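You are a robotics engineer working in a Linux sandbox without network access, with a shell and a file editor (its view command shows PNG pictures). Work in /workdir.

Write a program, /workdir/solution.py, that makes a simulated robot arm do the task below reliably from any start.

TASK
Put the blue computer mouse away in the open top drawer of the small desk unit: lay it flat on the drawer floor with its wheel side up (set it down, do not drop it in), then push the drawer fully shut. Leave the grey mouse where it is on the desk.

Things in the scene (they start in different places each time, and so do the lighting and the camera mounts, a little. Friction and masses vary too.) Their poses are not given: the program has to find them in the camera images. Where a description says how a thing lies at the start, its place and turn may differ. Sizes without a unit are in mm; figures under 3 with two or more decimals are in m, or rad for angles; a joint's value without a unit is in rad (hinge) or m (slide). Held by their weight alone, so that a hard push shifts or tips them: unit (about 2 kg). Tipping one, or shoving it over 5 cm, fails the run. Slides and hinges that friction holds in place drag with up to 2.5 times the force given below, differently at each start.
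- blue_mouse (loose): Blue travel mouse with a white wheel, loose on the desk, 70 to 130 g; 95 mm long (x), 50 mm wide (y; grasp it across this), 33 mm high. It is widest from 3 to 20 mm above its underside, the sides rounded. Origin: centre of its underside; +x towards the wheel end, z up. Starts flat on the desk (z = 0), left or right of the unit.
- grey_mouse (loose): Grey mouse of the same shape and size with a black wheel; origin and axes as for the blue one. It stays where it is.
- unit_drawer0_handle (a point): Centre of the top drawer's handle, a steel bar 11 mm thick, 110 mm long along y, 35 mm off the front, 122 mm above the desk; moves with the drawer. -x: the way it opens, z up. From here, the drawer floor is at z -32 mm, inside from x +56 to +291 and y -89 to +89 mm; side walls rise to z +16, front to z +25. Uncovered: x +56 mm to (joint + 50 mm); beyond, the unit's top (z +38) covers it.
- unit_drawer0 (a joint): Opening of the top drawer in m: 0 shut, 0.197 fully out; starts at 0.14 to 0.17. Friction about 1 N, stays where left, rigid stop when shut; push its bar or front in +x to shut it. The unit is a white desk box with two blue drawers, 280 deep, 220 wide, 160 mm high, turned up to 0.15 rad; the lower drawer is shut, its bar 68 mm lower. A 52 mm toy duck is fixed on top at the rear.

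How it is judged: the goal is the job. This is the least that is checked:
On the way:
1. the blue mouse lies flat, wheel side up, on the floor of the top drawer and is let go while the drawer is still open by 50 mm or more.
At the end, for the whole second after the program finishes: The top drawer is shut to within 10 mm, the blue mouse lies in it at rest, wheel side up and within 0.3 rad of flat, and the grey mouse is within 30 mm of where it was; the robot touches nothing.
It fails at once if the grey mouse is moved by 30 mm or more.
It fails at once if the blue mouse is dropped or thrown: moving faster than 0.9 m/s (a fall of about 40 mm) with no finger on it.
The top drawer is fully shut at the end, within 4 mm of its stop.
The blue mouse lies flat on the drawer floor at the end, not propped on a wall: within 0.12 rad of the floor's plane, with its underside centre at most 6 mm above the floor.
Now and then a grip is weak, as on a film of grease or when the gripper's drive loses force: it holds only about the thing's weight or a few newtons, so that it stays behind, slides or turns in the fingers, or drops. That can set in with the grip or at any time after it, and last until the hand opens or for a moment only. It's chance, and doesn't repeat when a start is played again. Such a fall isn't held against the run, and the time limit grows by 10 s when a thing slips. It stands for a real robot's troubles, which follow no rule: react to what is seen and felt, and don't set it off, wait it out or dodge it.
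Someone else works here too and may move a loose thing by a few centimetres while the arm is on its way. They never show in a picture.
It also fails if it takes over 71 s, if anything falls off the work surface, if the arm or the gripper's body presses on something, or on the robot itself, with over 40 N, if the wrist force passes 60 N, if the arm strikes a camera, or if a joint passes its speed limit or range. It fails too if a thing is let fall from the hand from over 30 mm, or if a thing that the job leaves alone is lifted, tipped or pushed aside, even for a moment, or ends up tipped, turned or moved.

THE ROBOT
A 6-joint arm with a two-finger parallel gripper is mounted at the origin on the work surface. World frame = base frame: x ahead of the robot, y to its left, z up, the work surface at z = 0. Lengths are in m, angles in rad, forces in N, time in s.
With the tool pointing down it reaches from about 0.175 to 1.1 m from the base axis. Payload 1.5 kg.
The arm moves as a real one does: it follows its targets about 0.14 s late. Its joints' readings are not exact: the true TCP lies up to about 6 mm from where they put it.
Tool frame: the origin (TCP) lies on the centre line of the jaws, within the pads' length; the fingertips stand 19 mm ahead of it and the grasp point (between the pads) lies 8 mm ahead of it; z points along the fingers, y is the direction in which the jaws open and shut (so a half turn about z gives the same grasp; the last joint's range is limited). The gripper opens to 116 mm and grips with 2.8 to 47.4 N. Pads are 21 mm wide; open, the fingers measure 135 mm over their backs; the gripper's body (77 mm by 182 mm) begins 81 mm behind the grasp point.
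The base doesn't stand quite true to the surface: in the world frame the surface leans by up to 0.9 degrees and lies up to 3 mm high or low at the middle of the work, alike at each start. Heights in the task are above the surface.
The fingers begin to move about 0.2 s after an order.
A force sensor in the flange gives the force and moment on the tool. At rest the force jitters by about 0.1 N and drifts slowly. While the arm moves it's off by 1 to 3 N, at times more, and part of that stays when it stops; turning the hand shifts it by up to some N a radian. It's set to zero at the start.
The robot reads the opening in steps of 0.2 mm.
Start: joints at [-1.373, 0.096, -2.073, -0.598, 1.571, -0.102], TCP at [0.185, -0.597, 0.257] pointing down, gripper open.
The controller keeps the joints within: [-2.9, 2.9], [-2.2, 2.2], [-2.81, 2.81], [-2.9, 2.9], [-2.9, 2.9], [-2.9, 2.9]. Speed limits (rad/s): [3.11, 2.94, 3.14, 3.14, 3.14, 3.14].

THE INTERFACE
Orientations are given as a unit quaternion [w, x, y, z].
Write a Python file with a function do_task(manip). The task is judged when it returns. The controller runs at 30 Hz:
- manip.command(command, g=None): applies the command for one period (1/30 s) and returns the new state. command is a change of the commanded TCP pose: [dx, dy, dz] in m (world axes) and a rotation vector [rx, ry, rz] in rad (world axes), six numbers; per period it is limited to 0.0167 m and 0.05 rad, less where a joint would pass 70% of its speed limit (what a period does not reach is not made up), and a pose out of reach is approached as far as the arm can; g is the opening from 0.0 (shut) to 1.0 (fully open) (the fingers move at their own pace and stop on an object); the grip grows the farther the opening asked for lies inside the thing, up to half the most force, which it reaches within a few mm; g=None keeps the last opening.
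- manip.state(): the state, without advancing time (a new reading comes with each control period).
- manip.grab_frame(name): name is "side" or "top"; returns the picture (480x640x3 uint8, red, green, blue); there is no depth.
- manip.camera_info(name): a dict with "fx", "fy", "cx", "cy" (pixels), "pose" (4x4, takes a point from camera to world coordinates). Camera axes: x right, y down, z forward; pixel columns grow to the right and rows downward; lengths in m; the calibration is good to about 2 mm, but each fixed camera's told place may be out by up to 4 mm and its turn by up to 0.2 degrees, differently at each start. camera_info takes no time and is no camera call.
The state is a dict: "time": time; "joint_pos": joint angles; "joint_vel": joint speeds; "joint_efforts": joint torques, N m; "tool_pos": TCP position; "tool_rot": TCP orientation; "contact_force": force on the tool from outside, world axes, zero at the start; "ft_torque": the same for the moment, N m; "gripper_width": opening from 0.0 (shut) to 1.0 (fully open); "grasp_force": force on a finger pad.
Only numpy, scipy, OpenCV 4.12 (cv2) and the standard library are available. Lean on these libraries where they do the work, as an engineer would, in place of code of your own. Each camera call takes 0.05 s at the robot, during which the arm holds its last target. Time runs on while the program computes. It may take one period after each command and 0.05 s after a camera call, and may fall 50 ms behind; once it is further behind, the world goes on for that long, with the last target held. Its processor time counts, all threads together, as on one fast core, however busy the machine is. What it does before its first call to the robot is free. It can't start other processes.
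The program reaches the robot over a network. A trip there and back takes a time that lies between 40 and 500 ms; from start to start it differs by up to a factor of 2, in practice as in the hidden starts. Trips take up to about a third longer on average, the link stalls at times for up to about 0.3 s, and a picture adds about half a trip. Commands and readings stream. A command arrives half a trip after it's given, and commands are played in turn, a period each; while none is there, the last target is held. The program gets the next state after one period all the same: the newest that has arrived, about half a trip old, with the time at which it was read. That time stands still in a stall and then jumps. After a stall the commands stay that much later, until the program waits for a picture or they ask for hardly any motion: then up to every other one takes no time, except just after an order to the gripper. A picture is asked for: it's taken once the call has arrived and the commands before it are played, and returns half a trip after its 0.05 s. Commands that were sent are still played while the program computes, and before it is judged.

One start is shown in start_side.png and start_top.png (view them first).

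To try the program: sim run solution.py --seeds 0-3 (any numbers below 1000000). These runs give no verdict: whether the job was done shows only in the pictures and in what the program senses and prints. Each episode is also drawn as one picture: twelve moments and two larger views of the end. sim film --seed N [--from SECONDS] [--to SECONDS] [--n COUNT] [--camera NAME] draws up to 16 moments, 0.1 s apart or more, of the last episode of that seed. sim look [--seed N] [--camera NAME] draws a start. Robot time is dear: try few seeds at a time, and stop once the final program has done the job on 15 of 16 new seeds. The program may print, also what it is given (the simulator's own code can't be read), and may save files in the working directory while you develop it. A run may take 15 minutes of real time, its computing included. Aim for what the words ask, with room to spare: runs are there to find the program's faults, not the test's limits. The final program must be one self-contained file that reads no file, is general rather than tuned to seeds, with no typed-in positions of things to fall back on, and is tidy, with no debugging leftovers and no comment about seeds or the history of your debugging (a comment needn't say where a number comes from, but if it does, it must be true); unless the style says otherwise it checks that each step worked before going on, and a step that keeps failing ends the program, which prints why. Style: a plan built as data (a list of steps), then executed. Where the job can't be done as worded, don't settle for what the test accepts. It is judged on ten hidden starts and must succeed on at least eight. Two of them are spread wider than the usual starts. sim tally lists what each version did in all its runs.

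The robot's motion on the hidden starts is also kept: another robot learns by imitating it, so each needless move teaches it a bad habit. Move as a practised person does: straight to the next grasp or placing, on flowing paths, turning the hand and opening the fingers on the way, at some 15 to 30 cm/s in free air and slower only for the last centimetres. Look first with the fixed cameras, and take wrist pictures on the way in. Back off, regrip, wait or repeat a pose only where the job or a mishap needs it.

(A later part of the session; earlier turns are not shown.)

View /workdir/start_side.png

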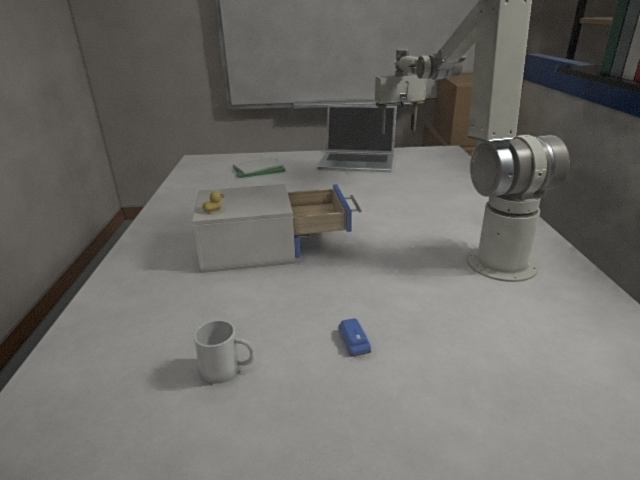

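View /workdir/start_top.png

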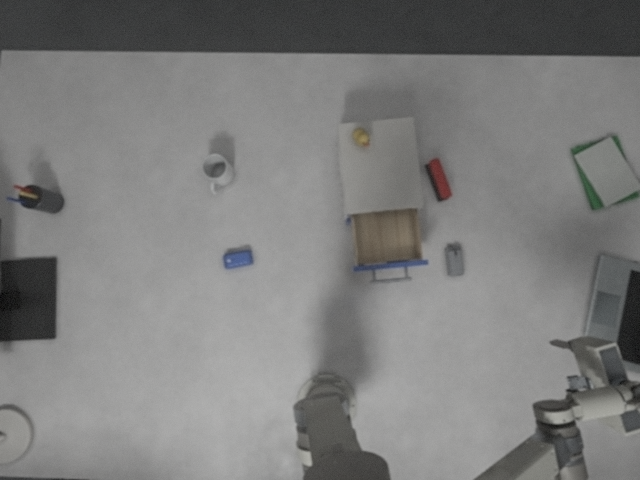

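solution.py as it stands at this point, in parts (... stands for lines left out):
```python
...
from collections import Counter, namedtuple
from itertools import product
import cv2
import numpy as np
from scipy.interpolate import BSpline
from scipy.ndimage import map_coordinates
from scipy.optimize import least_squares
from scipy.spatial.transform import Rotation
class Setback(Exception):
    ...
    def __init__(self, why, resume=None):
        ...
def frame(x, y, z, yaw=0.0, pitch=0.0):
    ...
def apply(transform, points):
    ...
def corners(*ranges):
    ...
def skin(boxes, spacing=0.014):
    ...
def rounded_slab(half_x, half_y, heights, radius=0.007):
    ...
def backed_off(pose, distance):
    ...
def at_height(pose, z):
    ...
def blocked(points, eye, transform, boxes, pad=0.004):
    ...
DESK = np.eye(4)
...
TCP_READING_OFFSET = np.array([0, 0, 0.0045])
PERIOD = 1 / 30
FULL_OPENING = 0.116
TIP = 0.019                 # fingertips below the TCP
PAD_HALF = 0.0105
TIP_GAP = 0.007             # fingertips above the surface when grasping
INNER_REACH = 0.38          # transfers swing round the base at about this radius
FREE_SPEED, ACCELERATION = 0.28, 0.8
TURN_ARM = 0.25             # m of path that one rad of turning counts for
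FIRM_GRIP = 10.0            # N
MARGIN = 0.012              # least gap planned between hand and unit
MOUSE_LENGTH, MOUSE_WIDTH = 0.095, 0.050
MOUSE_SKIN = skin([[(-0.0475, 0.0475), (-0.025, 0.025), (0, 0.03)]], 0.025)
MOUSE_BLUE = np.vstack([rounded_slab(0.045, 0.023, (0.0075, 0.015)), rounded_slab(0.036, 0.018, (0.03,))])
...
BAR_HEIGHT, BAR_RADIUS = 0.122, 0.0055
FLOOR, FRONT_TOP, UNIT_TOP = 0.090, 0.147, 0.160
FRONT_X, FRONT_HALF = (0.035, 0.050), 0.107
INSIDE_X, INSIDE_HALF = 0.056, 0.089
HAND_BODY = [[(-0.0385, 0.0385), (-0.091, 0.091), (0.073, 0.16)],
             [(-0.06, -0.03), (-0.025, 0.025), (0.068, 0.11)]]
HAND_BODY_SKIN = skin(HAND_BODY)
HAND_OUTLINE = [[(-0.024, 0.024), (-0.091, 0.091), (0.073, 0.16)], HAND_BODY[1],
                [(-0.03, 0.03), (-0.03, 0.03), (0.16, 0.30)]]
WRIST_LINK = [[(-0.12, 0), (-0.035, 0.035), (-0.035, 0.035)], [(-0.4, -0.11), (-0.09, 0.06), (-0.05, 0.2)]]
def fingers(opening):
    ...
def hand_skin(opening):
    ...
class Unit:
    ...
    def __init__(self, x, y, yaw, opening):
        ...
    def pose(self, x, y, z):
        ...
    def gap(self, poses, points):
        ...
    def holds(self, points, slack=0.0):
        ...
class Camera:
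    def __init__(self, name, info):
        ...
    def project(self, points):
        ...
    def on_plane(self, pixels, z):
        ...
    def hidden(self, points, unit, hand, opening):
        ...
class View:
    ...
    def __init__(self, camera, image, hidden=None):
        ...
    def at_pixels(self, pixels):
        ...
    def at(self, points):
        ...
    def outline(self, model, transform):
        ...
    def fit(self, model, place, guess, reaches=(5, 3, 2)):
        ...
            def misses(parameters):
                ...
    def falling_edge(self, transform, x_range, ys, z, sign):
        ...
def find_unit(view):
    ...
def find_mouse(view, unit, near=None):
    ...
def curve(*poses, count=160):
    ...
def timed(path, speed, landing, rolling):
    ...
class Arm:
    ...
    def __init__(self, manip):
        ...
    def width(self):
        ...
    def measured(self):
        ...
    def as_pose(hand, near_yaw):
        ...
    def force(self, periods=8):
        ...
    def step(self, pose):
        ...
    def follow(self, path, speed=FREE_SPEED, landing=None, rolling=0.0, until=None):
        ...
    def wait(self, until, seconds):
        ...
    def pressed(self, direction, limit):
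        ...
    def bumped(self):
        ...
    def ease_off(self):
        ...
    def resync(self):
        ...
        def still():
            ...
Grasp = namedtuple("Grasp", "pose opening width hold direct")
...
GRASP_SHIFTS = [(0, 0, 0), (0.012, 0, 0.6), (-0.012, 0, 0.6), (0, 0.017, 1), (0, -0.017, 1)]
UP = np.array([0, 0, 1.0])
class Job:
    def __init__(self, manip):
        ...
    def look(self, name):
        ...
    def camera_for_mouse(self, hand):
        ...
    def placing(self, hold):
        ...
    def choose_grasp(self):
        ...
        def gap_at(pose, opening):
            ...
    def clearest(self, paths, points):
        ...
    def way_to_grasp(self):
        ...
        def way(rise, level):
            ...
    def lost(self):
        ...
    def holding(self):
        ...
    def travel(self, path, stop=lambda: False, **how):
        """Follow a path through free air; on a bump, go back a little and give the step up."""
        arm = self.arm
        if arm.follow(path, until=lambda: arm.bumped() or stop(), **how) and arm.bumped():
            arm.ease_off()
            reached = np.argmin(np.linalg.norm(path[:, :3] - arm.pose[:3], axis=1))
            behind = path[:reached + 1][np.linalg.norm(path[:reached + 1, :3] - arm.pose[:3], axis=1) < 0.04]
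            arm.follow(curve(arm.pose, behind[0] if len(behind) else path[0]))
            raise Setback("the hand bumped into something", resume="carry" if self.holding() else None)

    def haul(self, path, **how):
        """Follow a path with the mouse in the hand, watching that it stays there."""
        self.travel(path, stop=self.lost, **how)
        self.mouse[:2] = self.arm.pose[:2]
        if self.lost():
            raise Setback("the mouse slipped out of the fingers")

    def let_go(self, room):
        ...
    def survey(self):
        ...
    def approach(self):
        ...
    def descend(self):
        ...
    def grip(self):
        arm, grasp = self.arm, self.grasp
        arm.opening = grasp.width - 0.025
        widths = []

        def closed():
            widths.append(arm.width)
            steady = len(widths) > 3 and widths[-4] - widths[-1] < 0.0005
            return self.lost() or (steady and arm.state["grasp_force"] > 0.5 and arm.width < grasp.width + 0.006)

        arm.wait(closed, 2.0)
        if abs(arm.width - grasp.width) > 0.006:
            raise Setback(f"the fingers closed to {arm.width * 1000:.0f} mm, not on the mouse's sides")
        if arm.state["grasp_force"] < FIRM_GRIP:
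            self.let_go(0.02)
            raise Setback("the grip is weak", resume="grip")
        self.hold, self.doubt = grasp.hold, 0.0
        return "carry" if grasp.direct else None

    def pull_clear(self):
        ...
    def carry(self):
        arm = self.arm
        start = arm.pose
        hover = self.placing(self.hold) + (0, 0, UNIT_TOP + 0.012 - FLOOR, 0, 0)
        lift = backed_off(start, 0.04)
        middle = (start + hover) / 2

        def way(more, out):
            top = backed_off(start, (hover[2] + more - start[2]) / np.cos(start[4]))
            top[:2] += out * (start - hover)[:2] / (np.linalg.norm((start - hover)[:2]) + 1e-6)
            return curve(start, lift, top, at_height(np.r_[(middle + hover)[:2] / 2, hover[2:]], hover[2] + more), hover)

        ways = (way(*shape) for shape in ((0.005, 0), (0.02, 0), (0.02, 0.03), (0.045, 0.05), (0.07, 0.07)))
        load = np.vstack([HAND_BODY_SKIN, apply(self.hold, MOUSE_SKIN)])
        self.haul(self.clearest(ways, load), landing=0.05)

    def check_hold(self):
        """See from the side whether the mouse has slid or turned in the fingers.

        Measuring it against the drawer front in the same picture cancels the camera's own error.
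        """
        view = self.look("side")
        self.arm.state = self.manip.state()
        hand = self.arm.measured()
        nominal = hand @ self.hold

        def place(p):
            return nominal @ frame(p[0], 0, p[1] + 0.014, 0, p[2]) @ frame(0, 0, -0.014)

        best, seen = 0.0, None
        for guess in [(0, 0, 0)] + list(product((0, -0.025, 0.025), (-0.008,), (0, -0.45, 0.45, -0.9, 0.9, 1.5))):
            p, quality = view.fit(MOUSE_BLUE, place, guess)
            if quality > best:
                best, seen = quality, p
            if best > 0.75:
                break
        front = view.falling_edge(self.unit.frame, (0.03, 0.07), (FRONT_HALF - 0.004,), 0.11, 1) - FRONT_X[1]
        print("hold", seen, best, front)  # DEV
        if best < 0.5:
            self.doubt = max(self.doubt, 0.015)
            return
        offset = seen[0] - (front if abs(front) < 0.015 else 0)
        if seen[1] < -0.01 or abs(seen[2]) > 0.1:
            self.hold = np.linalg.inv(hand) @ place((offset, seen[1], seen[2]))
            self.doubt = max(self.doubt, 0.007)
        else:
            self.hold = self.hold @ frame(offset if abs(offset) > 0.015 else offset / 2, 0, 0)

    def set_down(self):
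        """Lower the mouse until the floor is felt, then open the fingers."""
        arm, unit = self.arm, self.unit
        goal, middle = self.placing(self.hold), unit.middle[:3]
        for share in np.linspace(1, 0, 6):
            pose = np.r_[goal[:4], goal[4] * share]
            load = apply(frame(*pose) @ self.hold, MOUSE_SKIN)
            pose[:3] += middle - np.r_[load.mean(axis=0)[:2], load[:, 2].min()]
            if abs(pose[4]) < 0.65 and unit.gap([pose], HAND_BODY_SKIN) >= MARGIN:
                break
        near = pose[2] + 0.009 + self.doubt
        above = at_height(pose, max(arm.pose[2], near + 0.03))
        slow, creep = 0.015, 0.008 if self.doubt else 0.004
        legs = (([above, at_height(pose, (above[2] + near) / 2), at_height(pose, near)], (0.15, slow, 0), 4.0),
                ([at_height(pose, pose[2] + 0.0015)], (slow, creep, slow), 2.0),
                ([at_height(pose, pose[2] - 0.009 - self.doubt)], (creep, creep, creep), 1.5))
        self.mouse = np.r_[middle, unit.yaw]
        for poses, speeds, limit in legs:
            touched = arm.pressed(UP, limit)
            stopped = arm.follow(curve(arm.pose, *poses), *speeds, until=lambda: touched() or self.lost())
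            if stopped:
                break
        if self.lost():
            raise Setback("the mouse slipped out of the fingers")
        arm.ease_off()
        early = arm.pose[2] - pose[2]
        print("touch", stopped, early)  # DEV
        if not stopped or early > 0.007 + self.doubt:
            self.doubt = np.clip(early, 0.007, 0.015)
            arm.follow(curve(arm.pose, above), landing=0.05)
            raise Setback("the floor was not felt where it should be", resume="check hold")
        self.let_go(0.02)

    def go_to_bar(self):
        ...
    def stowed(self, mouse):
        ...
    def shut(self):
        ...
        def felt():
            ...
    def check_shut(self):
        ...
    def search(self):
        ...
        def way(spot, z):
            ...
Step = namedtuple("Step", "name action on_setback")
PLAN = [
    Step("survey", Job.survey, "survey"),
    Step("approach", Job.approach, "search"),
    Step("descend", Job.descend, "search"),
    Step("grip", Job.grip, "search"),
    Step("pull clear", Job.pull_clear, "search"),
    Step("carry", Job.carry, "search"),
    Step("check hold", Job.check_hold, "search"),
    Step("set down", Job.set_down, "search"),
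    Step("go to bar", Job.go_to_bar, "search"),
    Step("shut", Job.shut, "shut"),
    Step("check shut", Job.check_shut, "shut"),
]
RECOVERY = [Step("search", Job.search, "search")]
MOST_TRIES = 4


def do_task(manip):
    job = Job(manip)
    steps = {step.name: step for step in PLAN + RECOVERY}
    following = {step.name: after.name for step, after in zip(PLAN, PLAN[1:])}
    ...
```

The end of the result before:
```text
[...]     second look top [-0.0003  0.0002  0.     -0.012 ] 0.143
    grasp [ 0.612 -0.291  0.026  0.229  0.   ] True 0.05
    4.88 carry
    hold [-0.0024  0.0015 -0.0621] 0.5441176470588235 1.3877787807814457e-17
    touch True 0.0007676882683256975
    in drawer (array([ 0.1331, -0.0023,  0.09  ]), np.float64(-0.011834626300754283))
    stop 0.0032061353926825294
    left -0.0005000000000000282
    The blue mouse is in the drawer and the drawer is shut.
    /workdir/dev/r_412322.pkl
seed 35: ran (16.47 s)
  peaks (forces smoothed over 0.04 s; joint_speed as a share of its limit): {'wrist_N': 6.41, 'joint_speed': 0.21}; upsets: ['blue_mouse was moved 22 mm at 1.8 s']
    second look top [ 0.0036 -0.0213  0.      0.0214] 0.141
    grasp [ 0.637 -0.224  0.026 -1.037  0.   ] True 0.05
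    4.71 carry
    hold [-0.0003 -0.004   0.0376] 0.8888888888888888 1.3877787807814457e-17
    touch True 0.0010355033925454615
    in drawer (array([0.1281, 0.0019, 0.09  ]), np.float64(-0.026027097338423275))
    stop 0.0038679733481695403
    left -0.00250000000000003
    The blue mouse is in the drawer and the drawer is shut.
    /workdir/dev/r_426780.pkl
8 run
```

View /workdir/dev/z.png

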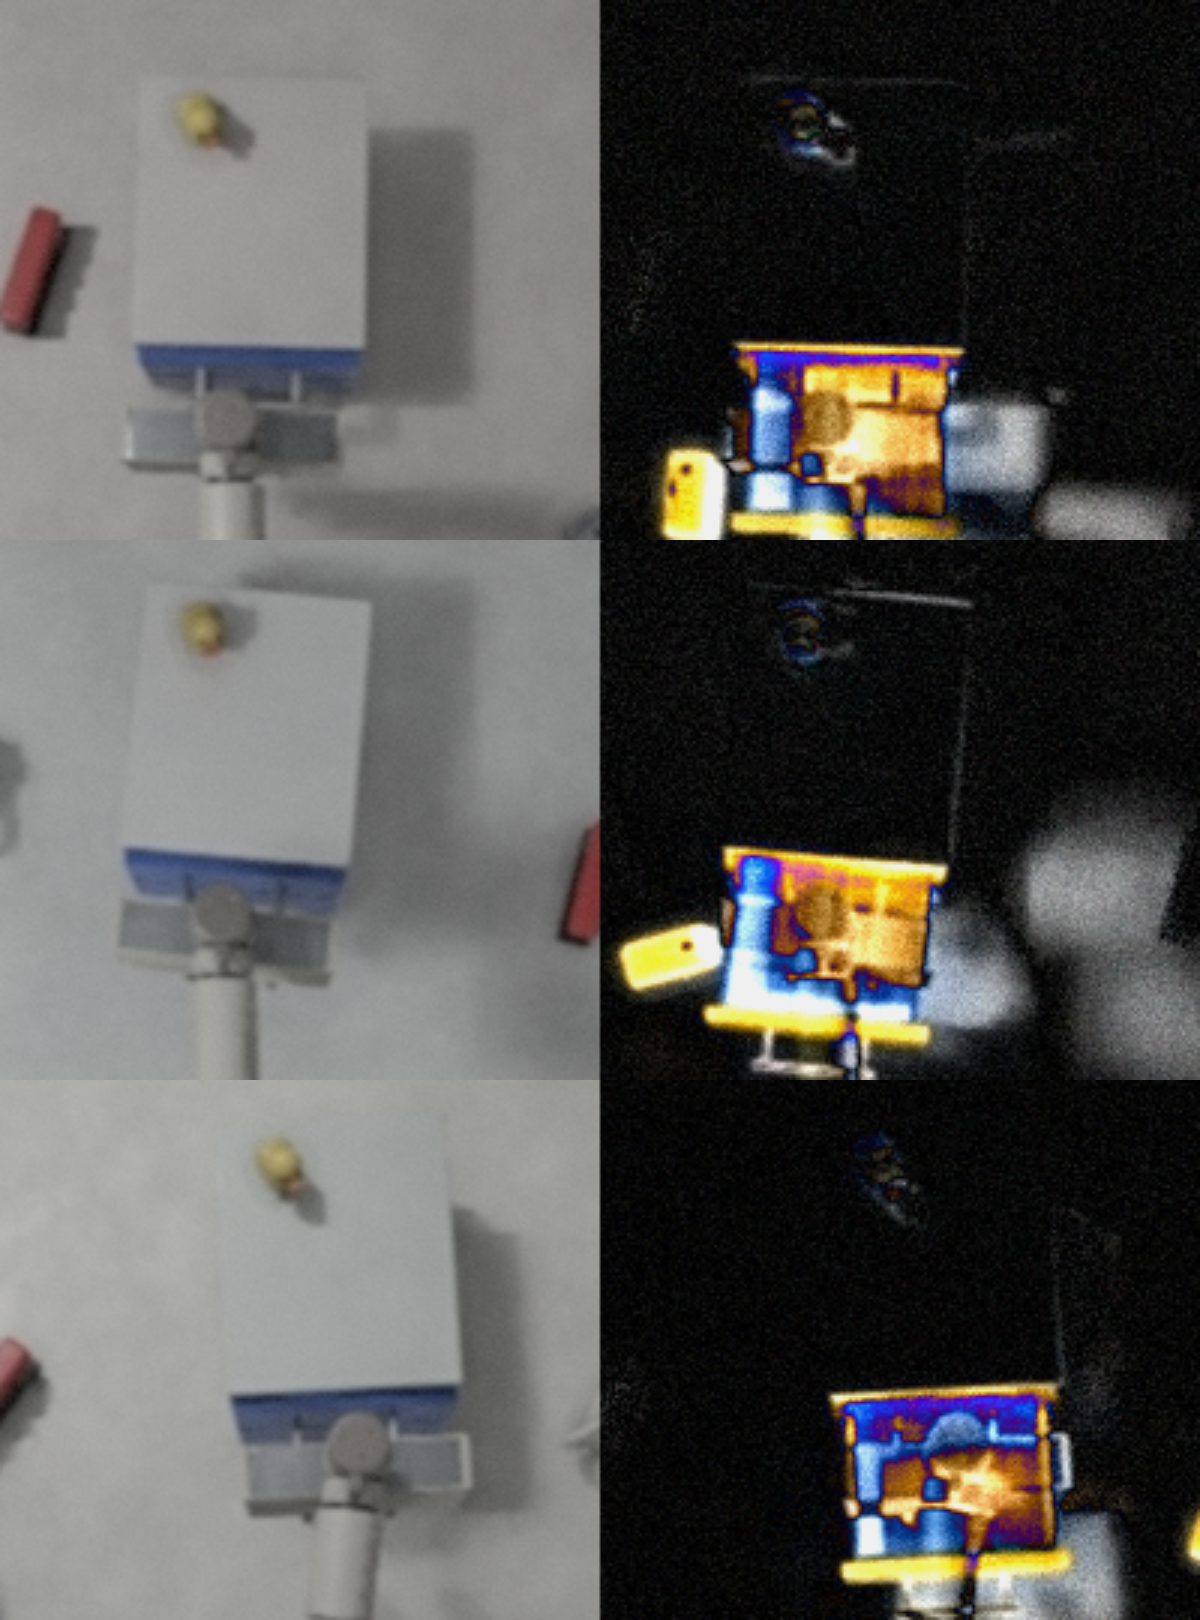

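```bash
cd /workdir/dev; cat > t7.py <<'E'
import sys;sys.path.insert(0,'/workdir')
from solution import *
import pickle,glob
np.set_printoptions(precision=4,suppress=True,linewidth=200)
T=[]
for f in sys.argv[1:]:
    d=pickle.load(open('r_%s.pkl'%f,'rb'));C={n:Camera(n,d['info'][n]) for n in d['info']}
    n,im,s=d['fr'][-3];v=View(C['side'],im)
    a=Arm.__new__(Arm);a.state=s;hand=a.measured();nom=hand@frame(0,0,-.026)
    pl=lambda p: nom@frame(p[0],0,p[1]+.014,0,p[2])@frame(0,0,-.014)
    p,q=v.fit(MOUSE_BLUE,pl,(0,0,0));print(f,p,q)
    o=v.camera.project(apply(pl(p),v.outline(MOUSE_BLUE,pl(p))[0]));c=o.mean(0).astype(int)-32;k=7
    t=cv2.resize(im[c[1]:c[1]+64,c[0]:c[0]+64,::-1],None,fx=k,fy=k,interpolation=cv2.INTER_CUBIC)
    e=v.camera.project(apply(hand,skin([[(-.0105,.0105),(.0345,.0345),(-.019,-.019)]],.003)))
    for P,col in((o,(0,255,0)),(e,(0,0,255))):
        for p in P: cv2.circle(t,tuple(np.round((p-c+.5)*k-.5).astype(int).tolist()),1,col,-1)
    T.append(t)
cv2.imwrite('z.png',np.vstack([np.hstack(T[:4]),np.hstack(T[4:])]))
E
python3 t7.py 434855 412322 414635 432593 430669 422776 431715 432151
```

View /workdir/dev/z.png

```text
434855 [-0.0035 -0.0119 -0.0041] 0.6222222222222222
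412322 [-0.0025  0.0018 -0.0633] 0.45161290322580644
414635 [-0.0016 -0.0027  0.0674] 0.5172413793103449
432593 [ 0.0026 -0.0067 -0.0318] 0.6263736263736264
430669 [-0.0096 -0.009  -0.022 ] 0.71875
422776 [-0.0019 -0.0084  0.0716] 0.74
431715 [-0.0016 -0.0094  0.0143] 0.6666666666666666
432151 [-0.009   0.0023 -0.0069] 0.6701030927835051
```

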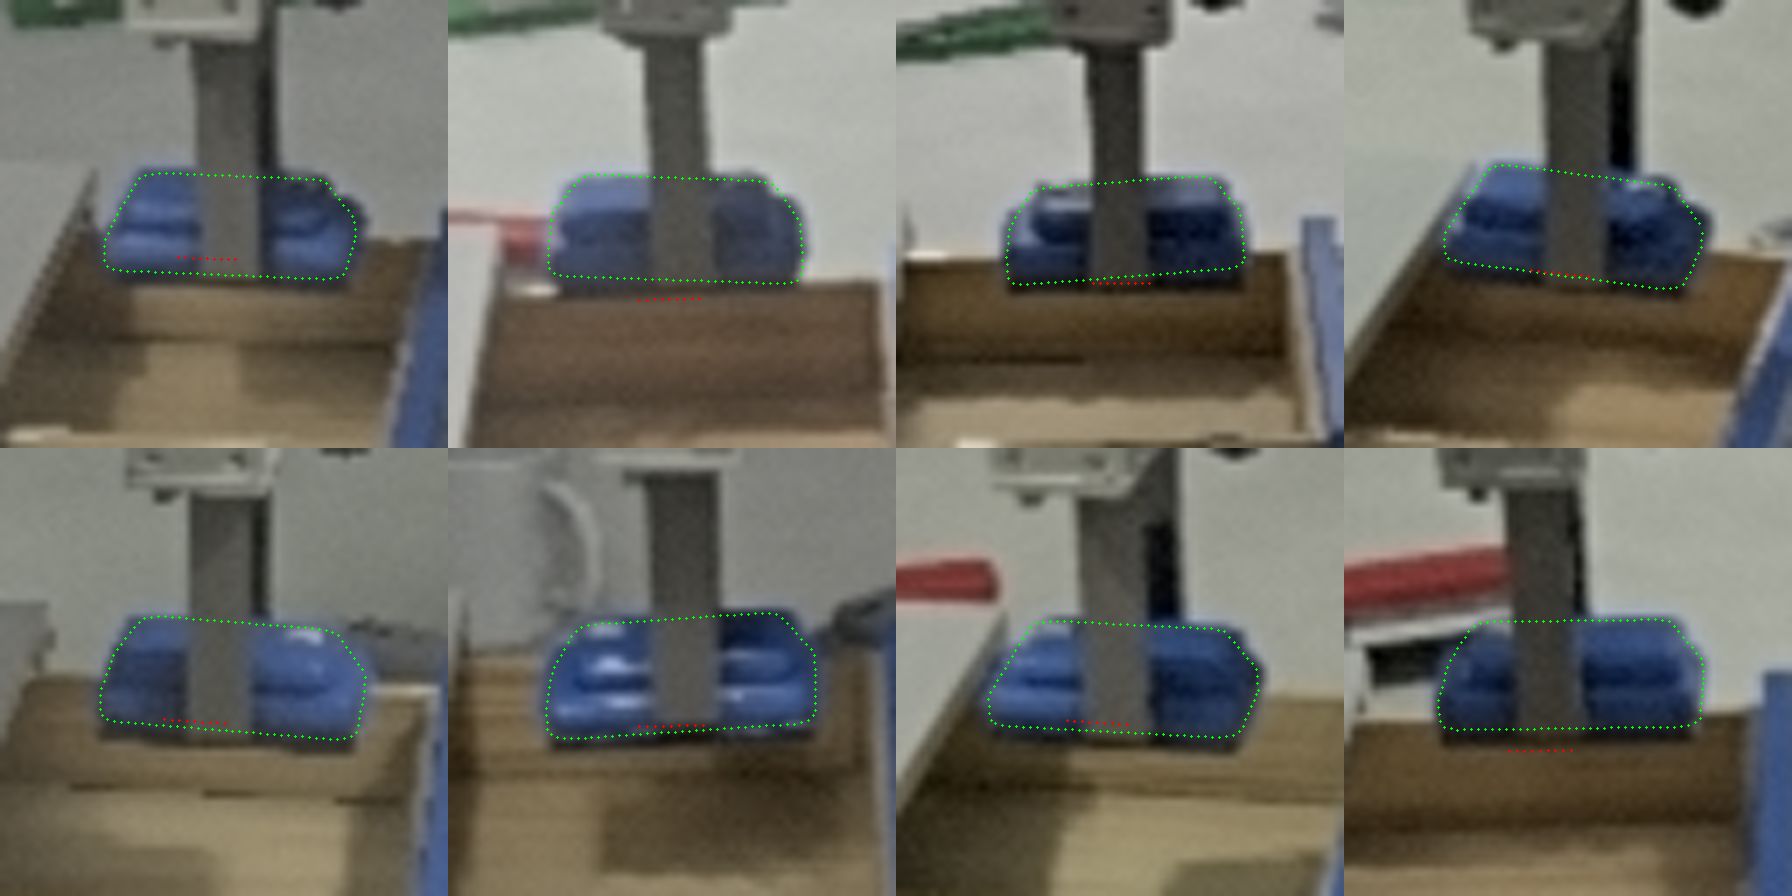

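```bash
cd /workdir; python3 - <<'E'
s=open('solution.py').read()
def rep(a,b):
    global s
    assert s.count(a)==1,a
    s=s.replace(a,b)
def between(a,b,new):
    global s
    i=s.index(a);j=s.index(b,i);s=s[:i]+new+s[j:]
between("        if seen[1] < -0.01 or","        else:\n            self.hold = self.hold @",'''        # The near finger cuts right through the mouse's blue side unless the mouse has slid down.
        band = view.at(apply(place(seen), corners(np.linspace(-0.036, 0.036, 25), (MOUSE_WIDTH / 2,), (0.009,))))
        slid = band.min() > 0.5 * np.percentile(band, 75)
        print("band", band.min() / np.percentile(band, 75))  # DEV
        if slid or abs(seen[2]) > 0.13:
            drop = np.clip(seen[1], -0.016, -0.007) if slid else 0.0
            self.hold = np.linalg.inv(hand) @ place((offset, drop, seen[2]))
            self.doubt = max(self.doubt, 0.007)
''')
rep("if best > 0.75:","if best > 0.7:")
rep("if best < 0.5:","if best < 0.45:")
rep('''            widths.append(arm.width)
            steady = len(widths) > 3 and widths[-4] - widths[-1] < 0.0005
''','''            widths[arm.state["time"]] = arm.width
            steady = len(widths) > 3 and np.ptp(list(widths.values())[-4:]) < 0.0005
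''')
rep("        widths = []\n","        widths = {}\n")
rep("UNIT_TOP + 0.012 - FLOOR, 0, 0)","UNIT_TOP + 0.012 + 2 * self.doubt - FLOOR, 0, 0)")
rep('''            raise Setback("the hand bumped into something", resume="carry" if self.holding() else None)''','''            if self.holding():
                self.doubt = 0.015
                raise Setback("the mouse bumped into something", resume="carry")
            raise Setback("the hand bumped into something")''')
rep('''        self.mouse[:2] = self.arm.pose[:2]
        if self.lost():
''','''        if self.lost():
            here = self.arm.measured()[:3, 3]
            self.mouse[:3] = *here[:2], FLOOR if self.unit.holds(here) else 0
''')
rep("MOST_TRIES = 4","MOST_TRIES = 5")
open('solution.py','w').write(s)
E
cd dev; cat > t8.py <<'E'
import sys;sys.path.insert(0,'/workdir')
from solution import *
import pickle,glob
R=[]
for f in glob.glob('r_*.pkl'):
    d=pickle.load(open(f,'rb'));n,im,s=d['fr'][-3];v=View(Camera(n,d['info'][n]),im)
    a=Arm.__new__(Arm);a.state=s;nom=a.measured()@frame(0,0,-.026)
    pl=lambda p: nom@frame(p[0],0,p[1]+.014,0,p[2])@frame(0,0,-.014)
    p,q=v.fit(MOUSE_BLUE,pl,(0,0,0))
    band=v.at(apply(pl(p),corners(np.linspace(-.036,.036,25),(.025,),(.009,))));R.append(band.min()/np.percentile(band,75))
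print(np.sort(R).round(2))
E
python3 t8.py; cd ..
mk(){ cat solution.py > dev/run.py; cat >> dev/run.py <<E

_cg=Job.choose_grasp
def _bad(self):
    g=_cg(self)
    if getattr(self,'n',0)<2:
        self.n=getattr(self,'n',0)+1
        p=g.pose.copy(); p[:3]+=frame(*p)[:3,:3]@np.array($1); p[4]+=$2
        return g._replace(pose=p)
    return g
Job.choose_grasp=_bad
E
cat dev/tail.py >> dev/run.py; sim run dev/run.py --seeds $3 | grep -vE "printed|^    [0-9.]+ (survey|approach|descend|grip|go to|shut)"; }
mk "[.022,0,.009]" 0 6; mk "[0,0,.003]" 0.5 8
```

```text
[-1.41 -0.79 -0.77 -0.77 -0.72 -0.7  -0.64 -0.61 -0.6  -0.44 -0.43 -0.4
 -0.37 -0.36 -0.33 -0.3  -0.28 -0.27 -0.22 -0.2  -0.15 -0.12 -0.03]
seed 6: ran (18.08 s, 0.19 s of it while the program computed)
  peaks (forces smoothed over 0.04 s; joint_speed as a share of its limit): {'wrist_N': 12.13, 'joint_speed': 0.22}
    second look top [ 0.0003 -0.0001  0.     -0.0032] 0.107
    grasp [ 0.45  -0.365  0.035 -0.83   0.   ] True 0.05
    3.88 carry
    6.64 check hold
    hold [-0.0276 -0.0068 -0.0312] 0.8888888888888888 0.0015000000000000152
    band 0.39935645
    6.83 set down
    touch True 0.009222211949614256
    'set down' failed: the floor was not felt where it should be.
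    8.89 check hold
    hold [ 0.0017 -0.0193 -0.0355] 0.6708860759493671 0.003500000000000017
    band 0.22646034
    9.07 set down
    touch True 0.009221613008029539
    in drawer (array([ 0.1445, -0.0003,  0.09  ]), np.float64(3.1272705437486903))
    stop 0.006045262334187536
    16.56 check shut
    left -0.0020000000000000295
    The blue mouse is in the drawer and the drawer is shut.
    /workdir/dev/r_437823.pkl
seed 6 drawn, picture: /workdir/pics/film_49_6.png
1 run
seed 8: ran (18.92 s, 0.05 s of it while the program computed)
  peaks (forces smoothed over 0.04 s; joint_speed as a share of its limit): {'wrist_N': 6.44, 'joint_speed': 0.29}; upsets: ['blue_mouse was moved 16 mm at 3.9 s']
    second look side [0.0055 0.0092 0.     0.0073] 0.07
    grasp [ 0.454  0.361  0.029 -0.853  0.5  ] True 0.05
    6.40 carry
    8.99 check hold
    hold [-0.007  -0.0099 -0.4349] 0.6527777777777778 -0.0004999999999999866
    band 0.1439332
    9.25 set down
    touch True 0.00875978284163581
    in drawer (array([ 0.1445, -0.0015,  0.09  ]), np.float64(-0.0009838874041235707))
    stop 0.0036327405245768288
    17.25 check shut
    left -0.0030000000000000304
    The blue mouse is in the drawer and the drawer is shut.
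    /workdir/dev/r_431817.pkl
seed 8 drawn, picture: /workdir/pics/film_50_8.png
1 run
```

```bash
cd /workdir; sed -i 's/slid = band.min() > 0.5 \*/slid = band.min() > 0.2 */' solution.py; cp solution.py dev/solution_dev.py
cat solution.py > dev/run.py; cat >> dev/run.py <<'E'

_lg=Job.let_go
def _bad(self,room):
    _lg(self,room); raise Setback("injected")
Job.let_go=_bad
E
cat dev/tail.py >> dev/run.py; sim run dev/run.py --seeds 11; sed -i '/# DEV$/d' solution.py; sed -n '/^class Arm/,$p' solution.py
```

```text
seed 11: ran (26.89 s, 0.2 s of it while the program computed)
  peaks (forces smoothed over 0.04 s; joint_speed as a share of its limit): {'wrist_N': 24.76, 'joint_speed': 0.42}
  printed:
    0.00 survey
    0.00 approach
    second look side [ 0.0087 -0.0036  0.      0.0517] 0.09
    4.14 descend
    grasp [0.458 0.375 0.026 0.045 0.   ] True 0.05
    5.29 grip
    6.26 carry
    8.43 check hold
    hold [ 0.004  -0.0028 -0.0003] 0.7590361445783133 0.008500000000000021
    band -0.18466005
    8.62 set down
    touch True 0.00011497501948042055
    'set down' failed: injected.
    11.42 search
    search 0.14 top [0.5428 0.1105 0.09   2.5144]
    12.52 descend
    'descend' failed: the hand has no room to grasp the mouse.
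    12.52 search
    search 0.07 top None
    search 0.14 top [0.4482 0.2198 0.     2.4698]
    15.31 descend
    grasp [ 0.448  0.22   0.026 -0.672  0.   ] True 0.05
    'descend' failed: the hand bumped into something.
    17.14 search
    search 0 side None
    search 0.07 top [0.3979 0.2906 0.     2.4523]
    19.33 descend
    grasp [ 0.398  0.291  0.026 -0.689  0.   ] True 0.05
    'descend' failed: the hand bumped into something.
    21.09 search
    search 0 side None
    search 0.07 top [0.3286 0.3403 0.     2.3794]
    23.18 descend
    grasp [ 0.329  0.34   0.026 -0.762  0.   ] True 0.05
    'descend' failed: the hand bumped into something.
    25.00 search
    'search' failed: the hand bumped into something.
    Giving up at 'search': the hand bumped into something.
    /workdir/dev/r_407887.pkl
seed 11 drawn, picture: /workdir/pics/film_51_11.png
1 run
class Arm:
    """Streams poses to the robot and keeps track of the commanded one."""

    def __init__(self, manip):
        self.manip = manip
        self.state = manip.state()
        self.opening = self.width
        self.forces = [np.array(self.state["contact_force"])]
        self.target = self.measured()
        self.pose = self.as_pose(self.target, 0.0)

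    @property
    def width(self):
        return self.state["gripper_width"] * FULL_OPENING

    def measured(self):
        hand = np.eye(4)
        hand[:3, :3] = Rotation.from_quat(self.state["tool_rot"], scalar_first=True).as_matrix() * (1, -1, -1)
        hand[:3, 3] = self.state["tool_pos"] - TCP_READING_OFFSET
        return np.linalg.inv(DESK) @ hand

    @staticmethod
    def as_pose(hand, near_yaw):
        yaw, pitch, _ = Rotation.from_matrix(hand[:3, :3]).as_euler("ZYX")
        return np.r_[hand[:3, 3], near_yaw + (yaw - near_yaw + np.pi) % (2 * np.pi) - np.pi, pitch]

    def force(self, periods=8):
        return np.median(self.forces[-periods:], axis=0)

    def step(self, pose):
        target = frame(*pose)
        turn = Rotation.from_matrix(target[:3, :3] @ self.target[:3, :3].T).as_rotvec()
        change = np.r_[DESK[:3, :3] @ (target - self.target)[:3, 3], DESK[:3, :3] @ turn]
        self.state = self.manip.command(change, self.opening / FULL_OPENING)
        self.pose, self.target = np.array(pose), target
        self.forces.append(np.array(self.state["contact_force"]))

    def follow(self, path, speed=FREE_SPEED, landing=None, rolling=0.0, until=None):
        """Move along the path; returns True if the condition ended the move."""
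        for pose in timed(path, speed, landing, rolling):
            self.step(pose)
            if until and until():
                return True
        return False

    def wait(self, until, seconds):
        for _ in range(round(seconds / PERIOD)):
            self.step(self.pose)
            if until():
                return True
        return False

    def pressed(self, direction, limit):
        """A condition: the hand is pushed along the direction by so much more than it is now."""
        rest = self.force()
        return lambda: (self.force(2) - rest) @ direction > limit

    def bumped(self):
        return np.linalg.norm(self.forces[-1] - self.force(30)) > 9

    def ease_off(self):
        """Take back at once the motion that was commanded beyond a contact."""
        here = np.r_[self.measured()[:3, 3], self.pose[3:]]
        for pose in np.linspace(self.pose, here, 2 + int(np.linalg.norm(here - self.pose) / 0.012))[1:]:
            self.step(pose)

    def resync(self):
        """Come to rest and take over the measured pose, in case the arm could not follow."""
        trail = []

        def still():
            trail.append((self.state["time"], self.measured()[:3, 3]))
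            (then, before), (now, here) = trail[max(0, len(trail) - 5)], trail[-1]
            return now - then > 0.1 and np.linalg.norm(here - before) < 0.001

        self.wait(still, 1.5)
        if np.linalg.norm(self.measured()[:3, 3] - self.pose[:3]) > 0.004:
            self.target = self.measured()
            self.pose = self.as_pose(self.target, self.pose[3])


# ---------------------------------------------------------------- the job

Grasp = namedtuple("Grasp", "pose opening width hold direct")
# Where the hand may stand off the mouse's centre: along it, aside, and what that counts against it.
GRASP_SHIFTS = [(0, 0, 0), (0.012, 0, 0.6), (-0.012, 0, 0.6), (0, 0.017, 1), (0, -0.017, 1)]
UP = np.array([0, 0, 1.0])


class Job:
    def __init__(self, manip):
        self.manip = manip
        self.arm = Arm(manip)
        self.cameras = {name: Camera(name, manip.camera_info(name)) for name in ("top", "side")}
        self.unit = None
        self.mouse = None       # x, y, z, yaw where it was last seen or lost
        self.grasp = None
        self.hold = None        # the mouse's frame in the hand's
        self.doubt = 0.0        # how much lower than reckoned the held mouse may hang

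    # ---- looking

    def look(self, name):
        camera, arm = self.cameras[name], self.arm
        hidden = self.unit and (lambda points: camera.hidden(points, self.unit, arm.pose, arm.width))
        return View(camera, self.manip.grab_frame(name), hidden)

    def camera_for_mouse(self, hand):
        """A camera that sees the mouse's place with the hand at this pose, or None."""
        points = apply(frame(*self.mouse), corners(np.linspace(-0.055, 0.055, 5), (-0.03, 0, 0.03), (0.02,)))
        for name in ("top", "side") if self.mouse[1] > self.unit.frame[1, 3] else ("top",):
            camera = self.cameras[name]
            free = ~blocked(points, camera.eye, self.unit.frame, self.unit.boxes)
            shown = ~camera.hidden(points, self.unit, hand, self.arm.opening)
            if shown.sum() >= max(0.9 * free.sum(), 0.4 * len(points)):
                return name
        return None

    # ---- planning

    def placing(self, hold):
        """The hand pose that lays the held mouse flat in the middle of the uncovered floor."""
        return Arm.as_pose(frame(*self.unit.middle) @ np.linalg.inv(hold), self.unit.yaw)

    def choose_grasp(self):
        """The plainest grasp that keeps the hand clear of the unit.

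        Close beside the drawer the hand stands off centre, leans away, or takes the mouse by its
        ends. A grasp is direct if it also serves for laying the mouse down.
        """
        mouse, unit = self.mouse, self.unit
        in_drawer = mouse[2] > 0
        options = []
        for quarter, pitch, (along, aside, cost) in product(range(-6, 7), np.linspace(-0.6, 0.6, 9), GRASP_SHIFTS):
            yaw, by_ends = mouse[3] + quarter * np.pi / 2, quarter % 2
            if abs(yaw - np.arctan2(mouse[1], mouse[0])) < 2.6 and not (by_ends and (cost or in_drawer)):
                turning = abs(yaw - self.arm.pose[3]) + abs(yaw - unit.yaw)
                options.append((cost + 0.1 * turning + 5 * abs(pitch) + 4 * by_ends, yaw, pitch, along, aside, by_ends))
        narrow = MOUSE_WIDTH + (0.022 if in_drawer else 0.035)
        skins = {opening: hand_skin(opening) for opening in (narrow, FULL_OPENING)}

        def gap_at(pose, opening):
            return unit.gap([backed_off(pose, d) for d in (0, 0.045, 0.09)], skins[opening])

        best = -1.0, None
        for _, yaw, pitch, along, aside, by_ends in sorted(options):
            height = TIP_GAP + TIP * np.cos(pitch) + PAD_HALF * abs(np.sin(pitch))
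            pose = np.r_[apply(frame(*mouse[:3], yaw), (along + 0.008 * np.sin(pitch), aside, height)), yaw, pitch]
            opening = FULL_OPENING if by_ends or aside else narrow
            gap = gap_at(pose, opening)
            if gap > best[0]:
                best = gap, (pose, opening, by_ends)
            if gap >= MARGIN:
                break
        gap, (pose, opening, by_ends) = best
        if gap < 0.003:
            raise Setback("the hand has no room to grasp the mouse")
        if gap_at(pose, FULL_OPENING) >= MARGIN:
            opening = FULL_OPENING
        hold = np.linalg.inv(frame(*pose)) @ frame(*mouse[:3], pose[3] + by_ends * np.pi / 2)
        hold[1, 3] = 0          # the closing jaws centre the mouse
        lift = [backed_off(pose, d) for d in (0.04, 0.07, 0.1, 0.13)]
        direct = in_drawer or (not by_ends and unit.gap([self.placing(hold)], HAND_BODY_SKIN) >= MARGIN
                               and unit.gap(lift, apply(hold, MOUSE_SKIN)) >= MARGIN / 2)
        return Grasp(pose, opening, MOUSE_LENGTH if by_ends else MOUSE_WIDTH, hold, direct)

    def clearest(self, paths, points):
        """The first of the paths that keeps the points clear of the unit, or else the clearest."""
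        best = -1.0, None
        for path in paths:
            wanted = min(2 * MARGIN, 0.9 * self.unit.gap(path[[0, -1]], points))
            gap = self.unit.gap(path[::6], points)
            if gap >= wanted:
                return path
            if gap > best[0]:
                best = gap, path
        return best[1]

    def way_to_grasp(self):
        start, goal = self.arm.pose, self.grasp.pose
        distance = np.linalg.norm((goal - start)[:2])

        def way(rise, level):
            over = backed_off(goal, rise)
            line = np.linspace(start, over, 21)[5:-5]
            nearest = line[np.argmin(np.hypot(line[:, 0], line[:, 1]))].copy()
            radius = np.hypot(*nearest[:2])
            nearest[:2] *= max(1, INNER_REACH / radius)
            nearest[2] = max(nearest[2], level)
            via = [nearest] if level or (radius < INNER_REACH and distance > 0.3) else []
            return curve(start, *via, over, goal)

        least = np.clip(0.04 + 0.3 * distance, 0.05, 0.09)
        shapes = (0, 0), (0.04, 0), (0.08, 0), (0.08, 0.24), (0.14, 0.26), (0.22, 0.28)
        ways = (way(least + more, level) for more, level in shapes)
        return self.clearest(ways, hand_skin(self.grasp.opening))

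    # ---- guarded moves

    def lost(self):
        return self.arm.width < self.grasp.width - 0.018

    def holding(self):
        return self.arm.opening < self.grasp.width and not self.lost()

    def travel(self, path, stop=lambda: False, **how):
        """Follow a path through free air; on a bump, go back a little and give the step up."""
        arm = self.arm
        if arm.follow(path, until=lambda: arm.bumped() or stop(), **how) and arm.bumped():
            arm.ease_off()
            reached = np.argmin(np.linalg.norm(path[:, :3] - arm.pose[:3], axis=1))
            behind = path[:reached + 1][np.linalg.norm(path[:reached + 1, :3] - arm.pose[:3], axis=1) < 0.04]
            arm.follow(curve(arm.pose, behind[0] if len(behind) else path[0]))
            if self.holding():
                self.doubt = 0.015
                raise Setback("the mouse bumped into something", resume="carry")
            raise Setback("the hand bumped into something")

    def haul(self, path, **how):
        """Follow a path with the mouse in the hand, watching that it stays there."""
        self.travel(path, stop=self.lost, **how)
        if self.lost():
            here = self.arm.measured()[:3, 3]
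            self.mouse[:3] = *here[:2], FLOOR if self.unit.holds(here) else 0
            raise Setback("the mouse slipped out of the fingers")

    def let_go(self, room):
        arm = self.arm
        arm.opening = min(FULL_OPENING, self.grasp.width + room)
        if not arm.wait(lambda: arm.width > arm.opening - room / 2, 2.0):
            raise Setback("the fingers do not open")

    # ---- steps: each returns None to go on, or the name of the step to go to

    def survey(self):
        view = self.look("top")
        self.unit = unit = find_unit(view)
        view.hidden = lambda points: view.camera.hidden(points, unit, self.arm.pose, self.arm.width)
        self.mouse = find_mouse(view, unit)
        if self.mouse is None:
            self.mouse = find_mouse(self.look("side"), unit)
        if self.mouse is None:
            raise Setback("the blue mouse is not in sight")

    def approach(self):
        """Fly towards the mouse and look again from the last point at which it is in sight."""
        self.grasp = self.choose_grasp()
        self.arm.opening = self.grasp.opening
        path = self.way_to_grasp()
        left = np.linalg.norm(path[:, :3] - path[-1, :3], axis=1)
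        for i in np.flatnonzero((left > 0.07) & (left < left[0] - 0.08))[::-3]:
            name = self.camera_for_mouse(path[i])
            if name:
                self.travel(path[:i + 1])
                seen = find_mouse(self.look(name), self.unit, self.mouse)
                if seen is None:
                    raise Setback("the mouse is no longer where it was")
                change = seen - self.mouse
                change[3] = (change[3] + np.pi / 2) % np.pi - np.pi / 2
                same = np.linalg.norm(change[:3]) < 0.012 and abs(change[3]) < 0.1
                self.mouse = self.mouse + change * (0.5 if same else 1)
                return

    def descend(self):
        self.grasp = self.choose_grasp()
        self.arm.opening = self.grasp.opening
        self.travel(self.way_to_grasp(), landing=0.015)

    def grip(self):
        arm, grasp = self.arm, self.grasp
        arm.opening = grasp.width - 0.025
        widths = {}

        def closed():
            widths[arm.state["time"]] = arm.width
            steady = len(widths) > 3 and np.ptp(list(widths.values())[-4:]) < 0.0005
            return self.lost() or (steady and arm.state["grasp_force"] > 0.5 and arm.width < grasp.width + 0.006)

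        arm.wait(closed, 2.0)
        if abs(arm.width - grasp.width) > 0.006:
            raise Setback(f"the fingers closed to {arm.width * 1000:.0f} mm, not on the mouse's sides")
        if arm.state["grasp_force"] < FIRM_GRIP:
            self.let_go(0.02)
            raise Setback("the grip is weak", resume="grip")
        self.hold, self.doubt = grasp.hold, 0.0
        return "carry" if grasp.direct else None

    def pull_clear(self):
        """Move a mouse that lies hard by the drawer out to where it can be grasped upright."""
        arm, unit = self.arm, self.unit
        x, y, _ = apply(unit.inverse, self.mouse[:3])
        spot = unit.pose(min(x, 0.03), np.copysign(max(abs(y) + 0.02, 0.235), y), 0)
        move = np.r_[spot[:2] - self.mouse[:2], 0, 0, 0]
        start, hop = arm.pose, np.array([0, 0, 0.012, 0, 0])
        self.haul(curve(start, start + hop, start + move + hop, start + move + hop / 8), landing=0.01)
        self.mouse[:2] = spot[:2]
        self.let_go(0.04)
        return "search"

    def carry(self):
        arm = self.arm
        start = arm.pose
        hover = self.placing(self.hold) + (0, 0, UNIT_TOP + 0.012 + 2 * self.doubt - FLOOR, 0, 0)
        lift = backed_off(start, 0.04)
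        middle = (start + hover) / 2

        def way(more, out):
            top = backed_off(start, (hover[2] + more - start[2]) / np.cos(start[4]))
            top[:2] += out * (start - hover)[:2] / (np.linalg.norm((start - hover)[:2]) + 1e-6)
            return curve(start, lift, top, at_height(np.r_[(middle + hover)[:2] / 2, hover[2:]], hover[2] + more), hover)

        ways = (way(*shape) for shape in ((0.005, 0), (0.02, 0), (0.02, 0.03), (0.045, 0.05), (0.07, 0.07)))
        load = np.vstack([HAND_BODY_SKIN, apply(self.hold, MOUSE_SKIN)])
        self.haul(self.clearest(ways, load), landing=0.05)

    def check_hold(self):
        """See from the side whether the mouse has slid or turned in the fingers.

        Measuring it against the drawer front in the same picture cancels the camera's own error.
        """
        view = self.look("side")
        self.arm.state = self.manip.state()
        hand = self.arm.measured()
        nominal = hand @ self.hold

        def place(p):
            return nominal @ frame(p[0], 0, p[1] + 0.014, 0, p[2]) @ frame(0, 0, -0.014)

        best, seen = 0.0, None
        for guess in [(0, 0, 0)] + list(product((0, -0.025, 0.025), (-0.008,), (0, -0.45, 0.45, -0.9, 0.9, 1.5))):
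            p, quality = view.fit(MOUSE_BLUE, place, guess)
            if quality > best:
                best, seen = quality, p
            if best > 0.7:
                break
        front = view.falling_edge(self.unit.frame, (0.03, 0.07), (FRONT_HALF - 0.004,), 0.11, 1) - FRONT_X[1]
        if best < 0.45:
            self.doubt = max(self.doubt, 0.015)
            return
        offset = seen[0] - (front if abs(front) < 0.015 else 0)
        # The near finger cuts right through the mouse's blue side unless the mouse has slid down.
        band = view.at(apply(place(seen), corners(np.linspace(-0.036, 0.036, 25), (MOUSE_WIDTH / 2,), (0.009,))))
        slid = band.min() > 0.2 * np.percentile(band, 75)
        if slid or abs(seen[2]) > 0.13:
            drop = np.clip(seen[1], -0.016, -0.007) if slid else 0.0
            self.hold = np.linalg.inv(hand) @ place((offset, drop, seen[2]))
            self.doubt = max(self.doubt, 0.007)
        else:
            self.hold = self.hold @ frame(offset if abs(offset) > 0.015 else offset / 2, 0, 0)

    def set_down(self):
        """Lower the mouse until the floor is felt, then open the fingers."""
        arm, unit = self.arm, self.unit
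        goal, middle = self.placing(self.hold), unit.middle[:3]
        for share in np.linspace(1, 0, 6):
            pose = np.r_[goal[:4], goal[4] * share]
            load = apply(frame(*pose) @ self.hold, MOUSE_SKIN)
            pose[:3] += middle - np.r_[load.mean(axis=0)[:2], load[:, 2].min()]
            if abs(pose[4]) < 0.65 and unit.gap([pose], HAND_BODY_SKIN) >= MARGIN:
                break
        near = pose[2] + 0.009 + self.doubt
        above = at_height(pose, max(arm.pose[2], near + 0.03))
        slow, creep = 0.015, 0.008 if self.doubt else 0.004
        legs = (([above, at_height(pose, (above[2] + near) / 2), at_height(pose, near)], (0.15, slow, 0), 4.0),
                ([at_height(pose, pose[2] + 0.0015)], (slow, creep, slow), 2.0),
                ([at_height(pose, pose[2] - 0.009 - self.doubt)], (creep, creep, creep), 1.5))
        self.mouse = np.r_[middle, unit.yaw]
        for poses, speeds, limit in legs:
            touched = arm.pressed(UP, limit)
            stopped = arm.follow(curve(arm.pose, *poses), *speeds, until=lambda: touched() or self.lost())
            if stopped:
                break
        if self.lost():
            raise Setback("the mouse slipped out of the fingers")
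        arm.ease_off()
        early = arm.pose[2] - pose[2]
        if not stopped or early > 0.007 + self.doubt:
            self.doubt = np.clip(early, 0.007, 0.015)
            arm.follow(curve(arm.pose, above), landing=0.05)
            raise Setback("the floor was not felt where it should be", resume="check hold")
        self.let_go(0.02)

    def go_to_bar(self):
        """Swing over the drawer front to the bar, and see from there how the mouse lies."""
        arm, unit = self.arm, self.unit
        start = arm.pose
        goal = unit.pose(-BAR_RADIUS - PAD_HALF - 0.016, 0, BAR_HEIGHT + TIP - 0.012)
        top = FRONT_TOP + TIP + 0.035
        arm.opening = MOUSE_WIDTH + 0.02
        self.travel(curve(start, at_height(start, top), at_height(goal + (goal - start) * 0.05, top), goal))
        seen = find_mouse(self.look("top"), unit, self.mouse)
        if seen is None or not self.stowed(seen):
            raise Setback("the mouse does not lie flat in the drawer")

    def stowed(self, mouse):
        return mouse[2] > 0 and self.unit.holds(apply(frame(*mouse), MOUSE_SKIN), slack=0.005)

    def shut(self):
        """Push the bar until the stop is felt, then back away."""
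        arm, unit = self.arm, self.unit
        back = -unit.frame[:3, 0]
        stop = unit.pose(unit.opening - BAR_RADIUS - PAD_HALF, 0, BAR_HEIGHT + TIP - 0.012)
        ahead = np.r_[-back, 0, 0]
        meet, creep = 0.06, 0.01

        def felt():
            # Resistance bends the wrist down as well as back, so both parts of the force count.
            rise = (arm.force(2) - np.median(arm.forces[-24:-6], axis=0)) @ (back + UP / 2)
            return rise > (2.0 if (stop - arm.pose) @ ahead < 0.01 else 10)

        legs = ((arm.pose + 0.022 * ahead, meet, meet, 0), (stop - 0.004 * ahead, 0.18, creep, meet),
                (stop + 0.016 * ahead, creep, creep, creep))
        for goal, speed, landing, rolling in legs:
            if arm.follow(curve(arm.pose, goal), speed, landing, rolling, until=felt):
                break
        arm.ease_off()
        arm.follow(curve(arm.pose, arm.pose - 0.05 * ahead))

    def check_shut(self):
        unit = self.unit
        ys = np.r_[np.linspace(0.05, 0.09, 5), -np.linspace(0.05, 0.09, 5)]
        left = unit.edge - self.look("top").falling_edge(unit.frame, (0.03, unit.edge + 0.05), ys, FRONT_TOP, 1)
        if left > 0.002:
            raise Setback(f"the drawer is still open by {left * 1000:.0f} mm")

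    def search(self):
        """With the fingers open, draw back just far enough to find the mouse again."""
        arm = self.arm
        arm.opening = max(arm.opening, 0.072)
        arm.wait(lambda: arm.state["grasp_force"] < 0.5, 1.0)
        arm.resync()
        origin, points = arm.pose, hand_skin(arm.opening)
        away = np.array([-0.7, 0.7 * np.sign(origin[1] - self.cameras["top"].eye[1])])

        def way(spot, z):
            rise = max(0, z - arm.pose[2])
            raised = backed_off(arm.pose, rise / np.cos(arm.pose[4]))
            return curve(arm.pose, raised, np.r_[spot, raised[2], arm.pose[3], 0])

        for distance in (0, 0.07, 0.14, 0.21):
            spot = origin[:2] + distance * away
            spot *= max(1, INNER_REACH / np.hypot(*spot))
            path = self.clearest((way(spot, z) for z in (0.14, 0.21, 0.28)), points)
            name = self.camera_for_mouse(path[-1]) or ("top" if distance > 0.2 else None)
            if name:
                self.travel(path, landing=0.05)
                seen = find_mouse(self.look(name), self.unit, self.mouse if name == "side" else None)
                if seen is not None:
                    self.mouse = seen
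                    return "go to bar" if self.stowed(seen) else "descend"
        raise Setback("the blue mouse is nowhere to be seen lying flat with its wheel up")


Step = namedtuple("Step", "name action on_setback")
PLAN = [
    Step("survey", Job.survey, "survey"),
    Step("approach", Job.approach, "search"),
    Step("descend", Job.descend, "search"),
    Step("grip", Job.grip, "search"),
    Step("pull clear", Job.pull_clear, "search"),
    Step("carry", Job.carry, "search"),
    Step("check hold", Job.check_hold, "search"),
    Step("set down", Job.set_down, "search"),
    Step("go to bar", Job.go_to_bar, "search"),
    Step("shut", Job.shut, "shut"),
    Step("check shut", Job.check_shut, "shut"),
]
RECOVERY = [Step("search", Job.search, "search")]
MOST_TRIES = 5


def do_task(manip):
    job = Job(manip)
    steps = {step.name: step for step in PLAN + RECOVERY}
    following = {step.name: after.name for step, after in zip(PLAN, PLAN[1:])}
    tries = Counter()
    name, why = PLAN[0].name, "it made no progress"
    while name:
        tries[name] += 1
        if tries[name] > MOST_TRIES:
            print(f"Giving up at '{name}': {why}.")
            return
        try:
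            name = steps[name].action(job) or following.get(name)
        except Setback as setback:
            why = str(setback)
            print(f"'{name}' failed: {why}.")
            name = setback.resume or steps[name].on_setback
    print("The blue mouse is in the drawer and the drawer is shut.")
```

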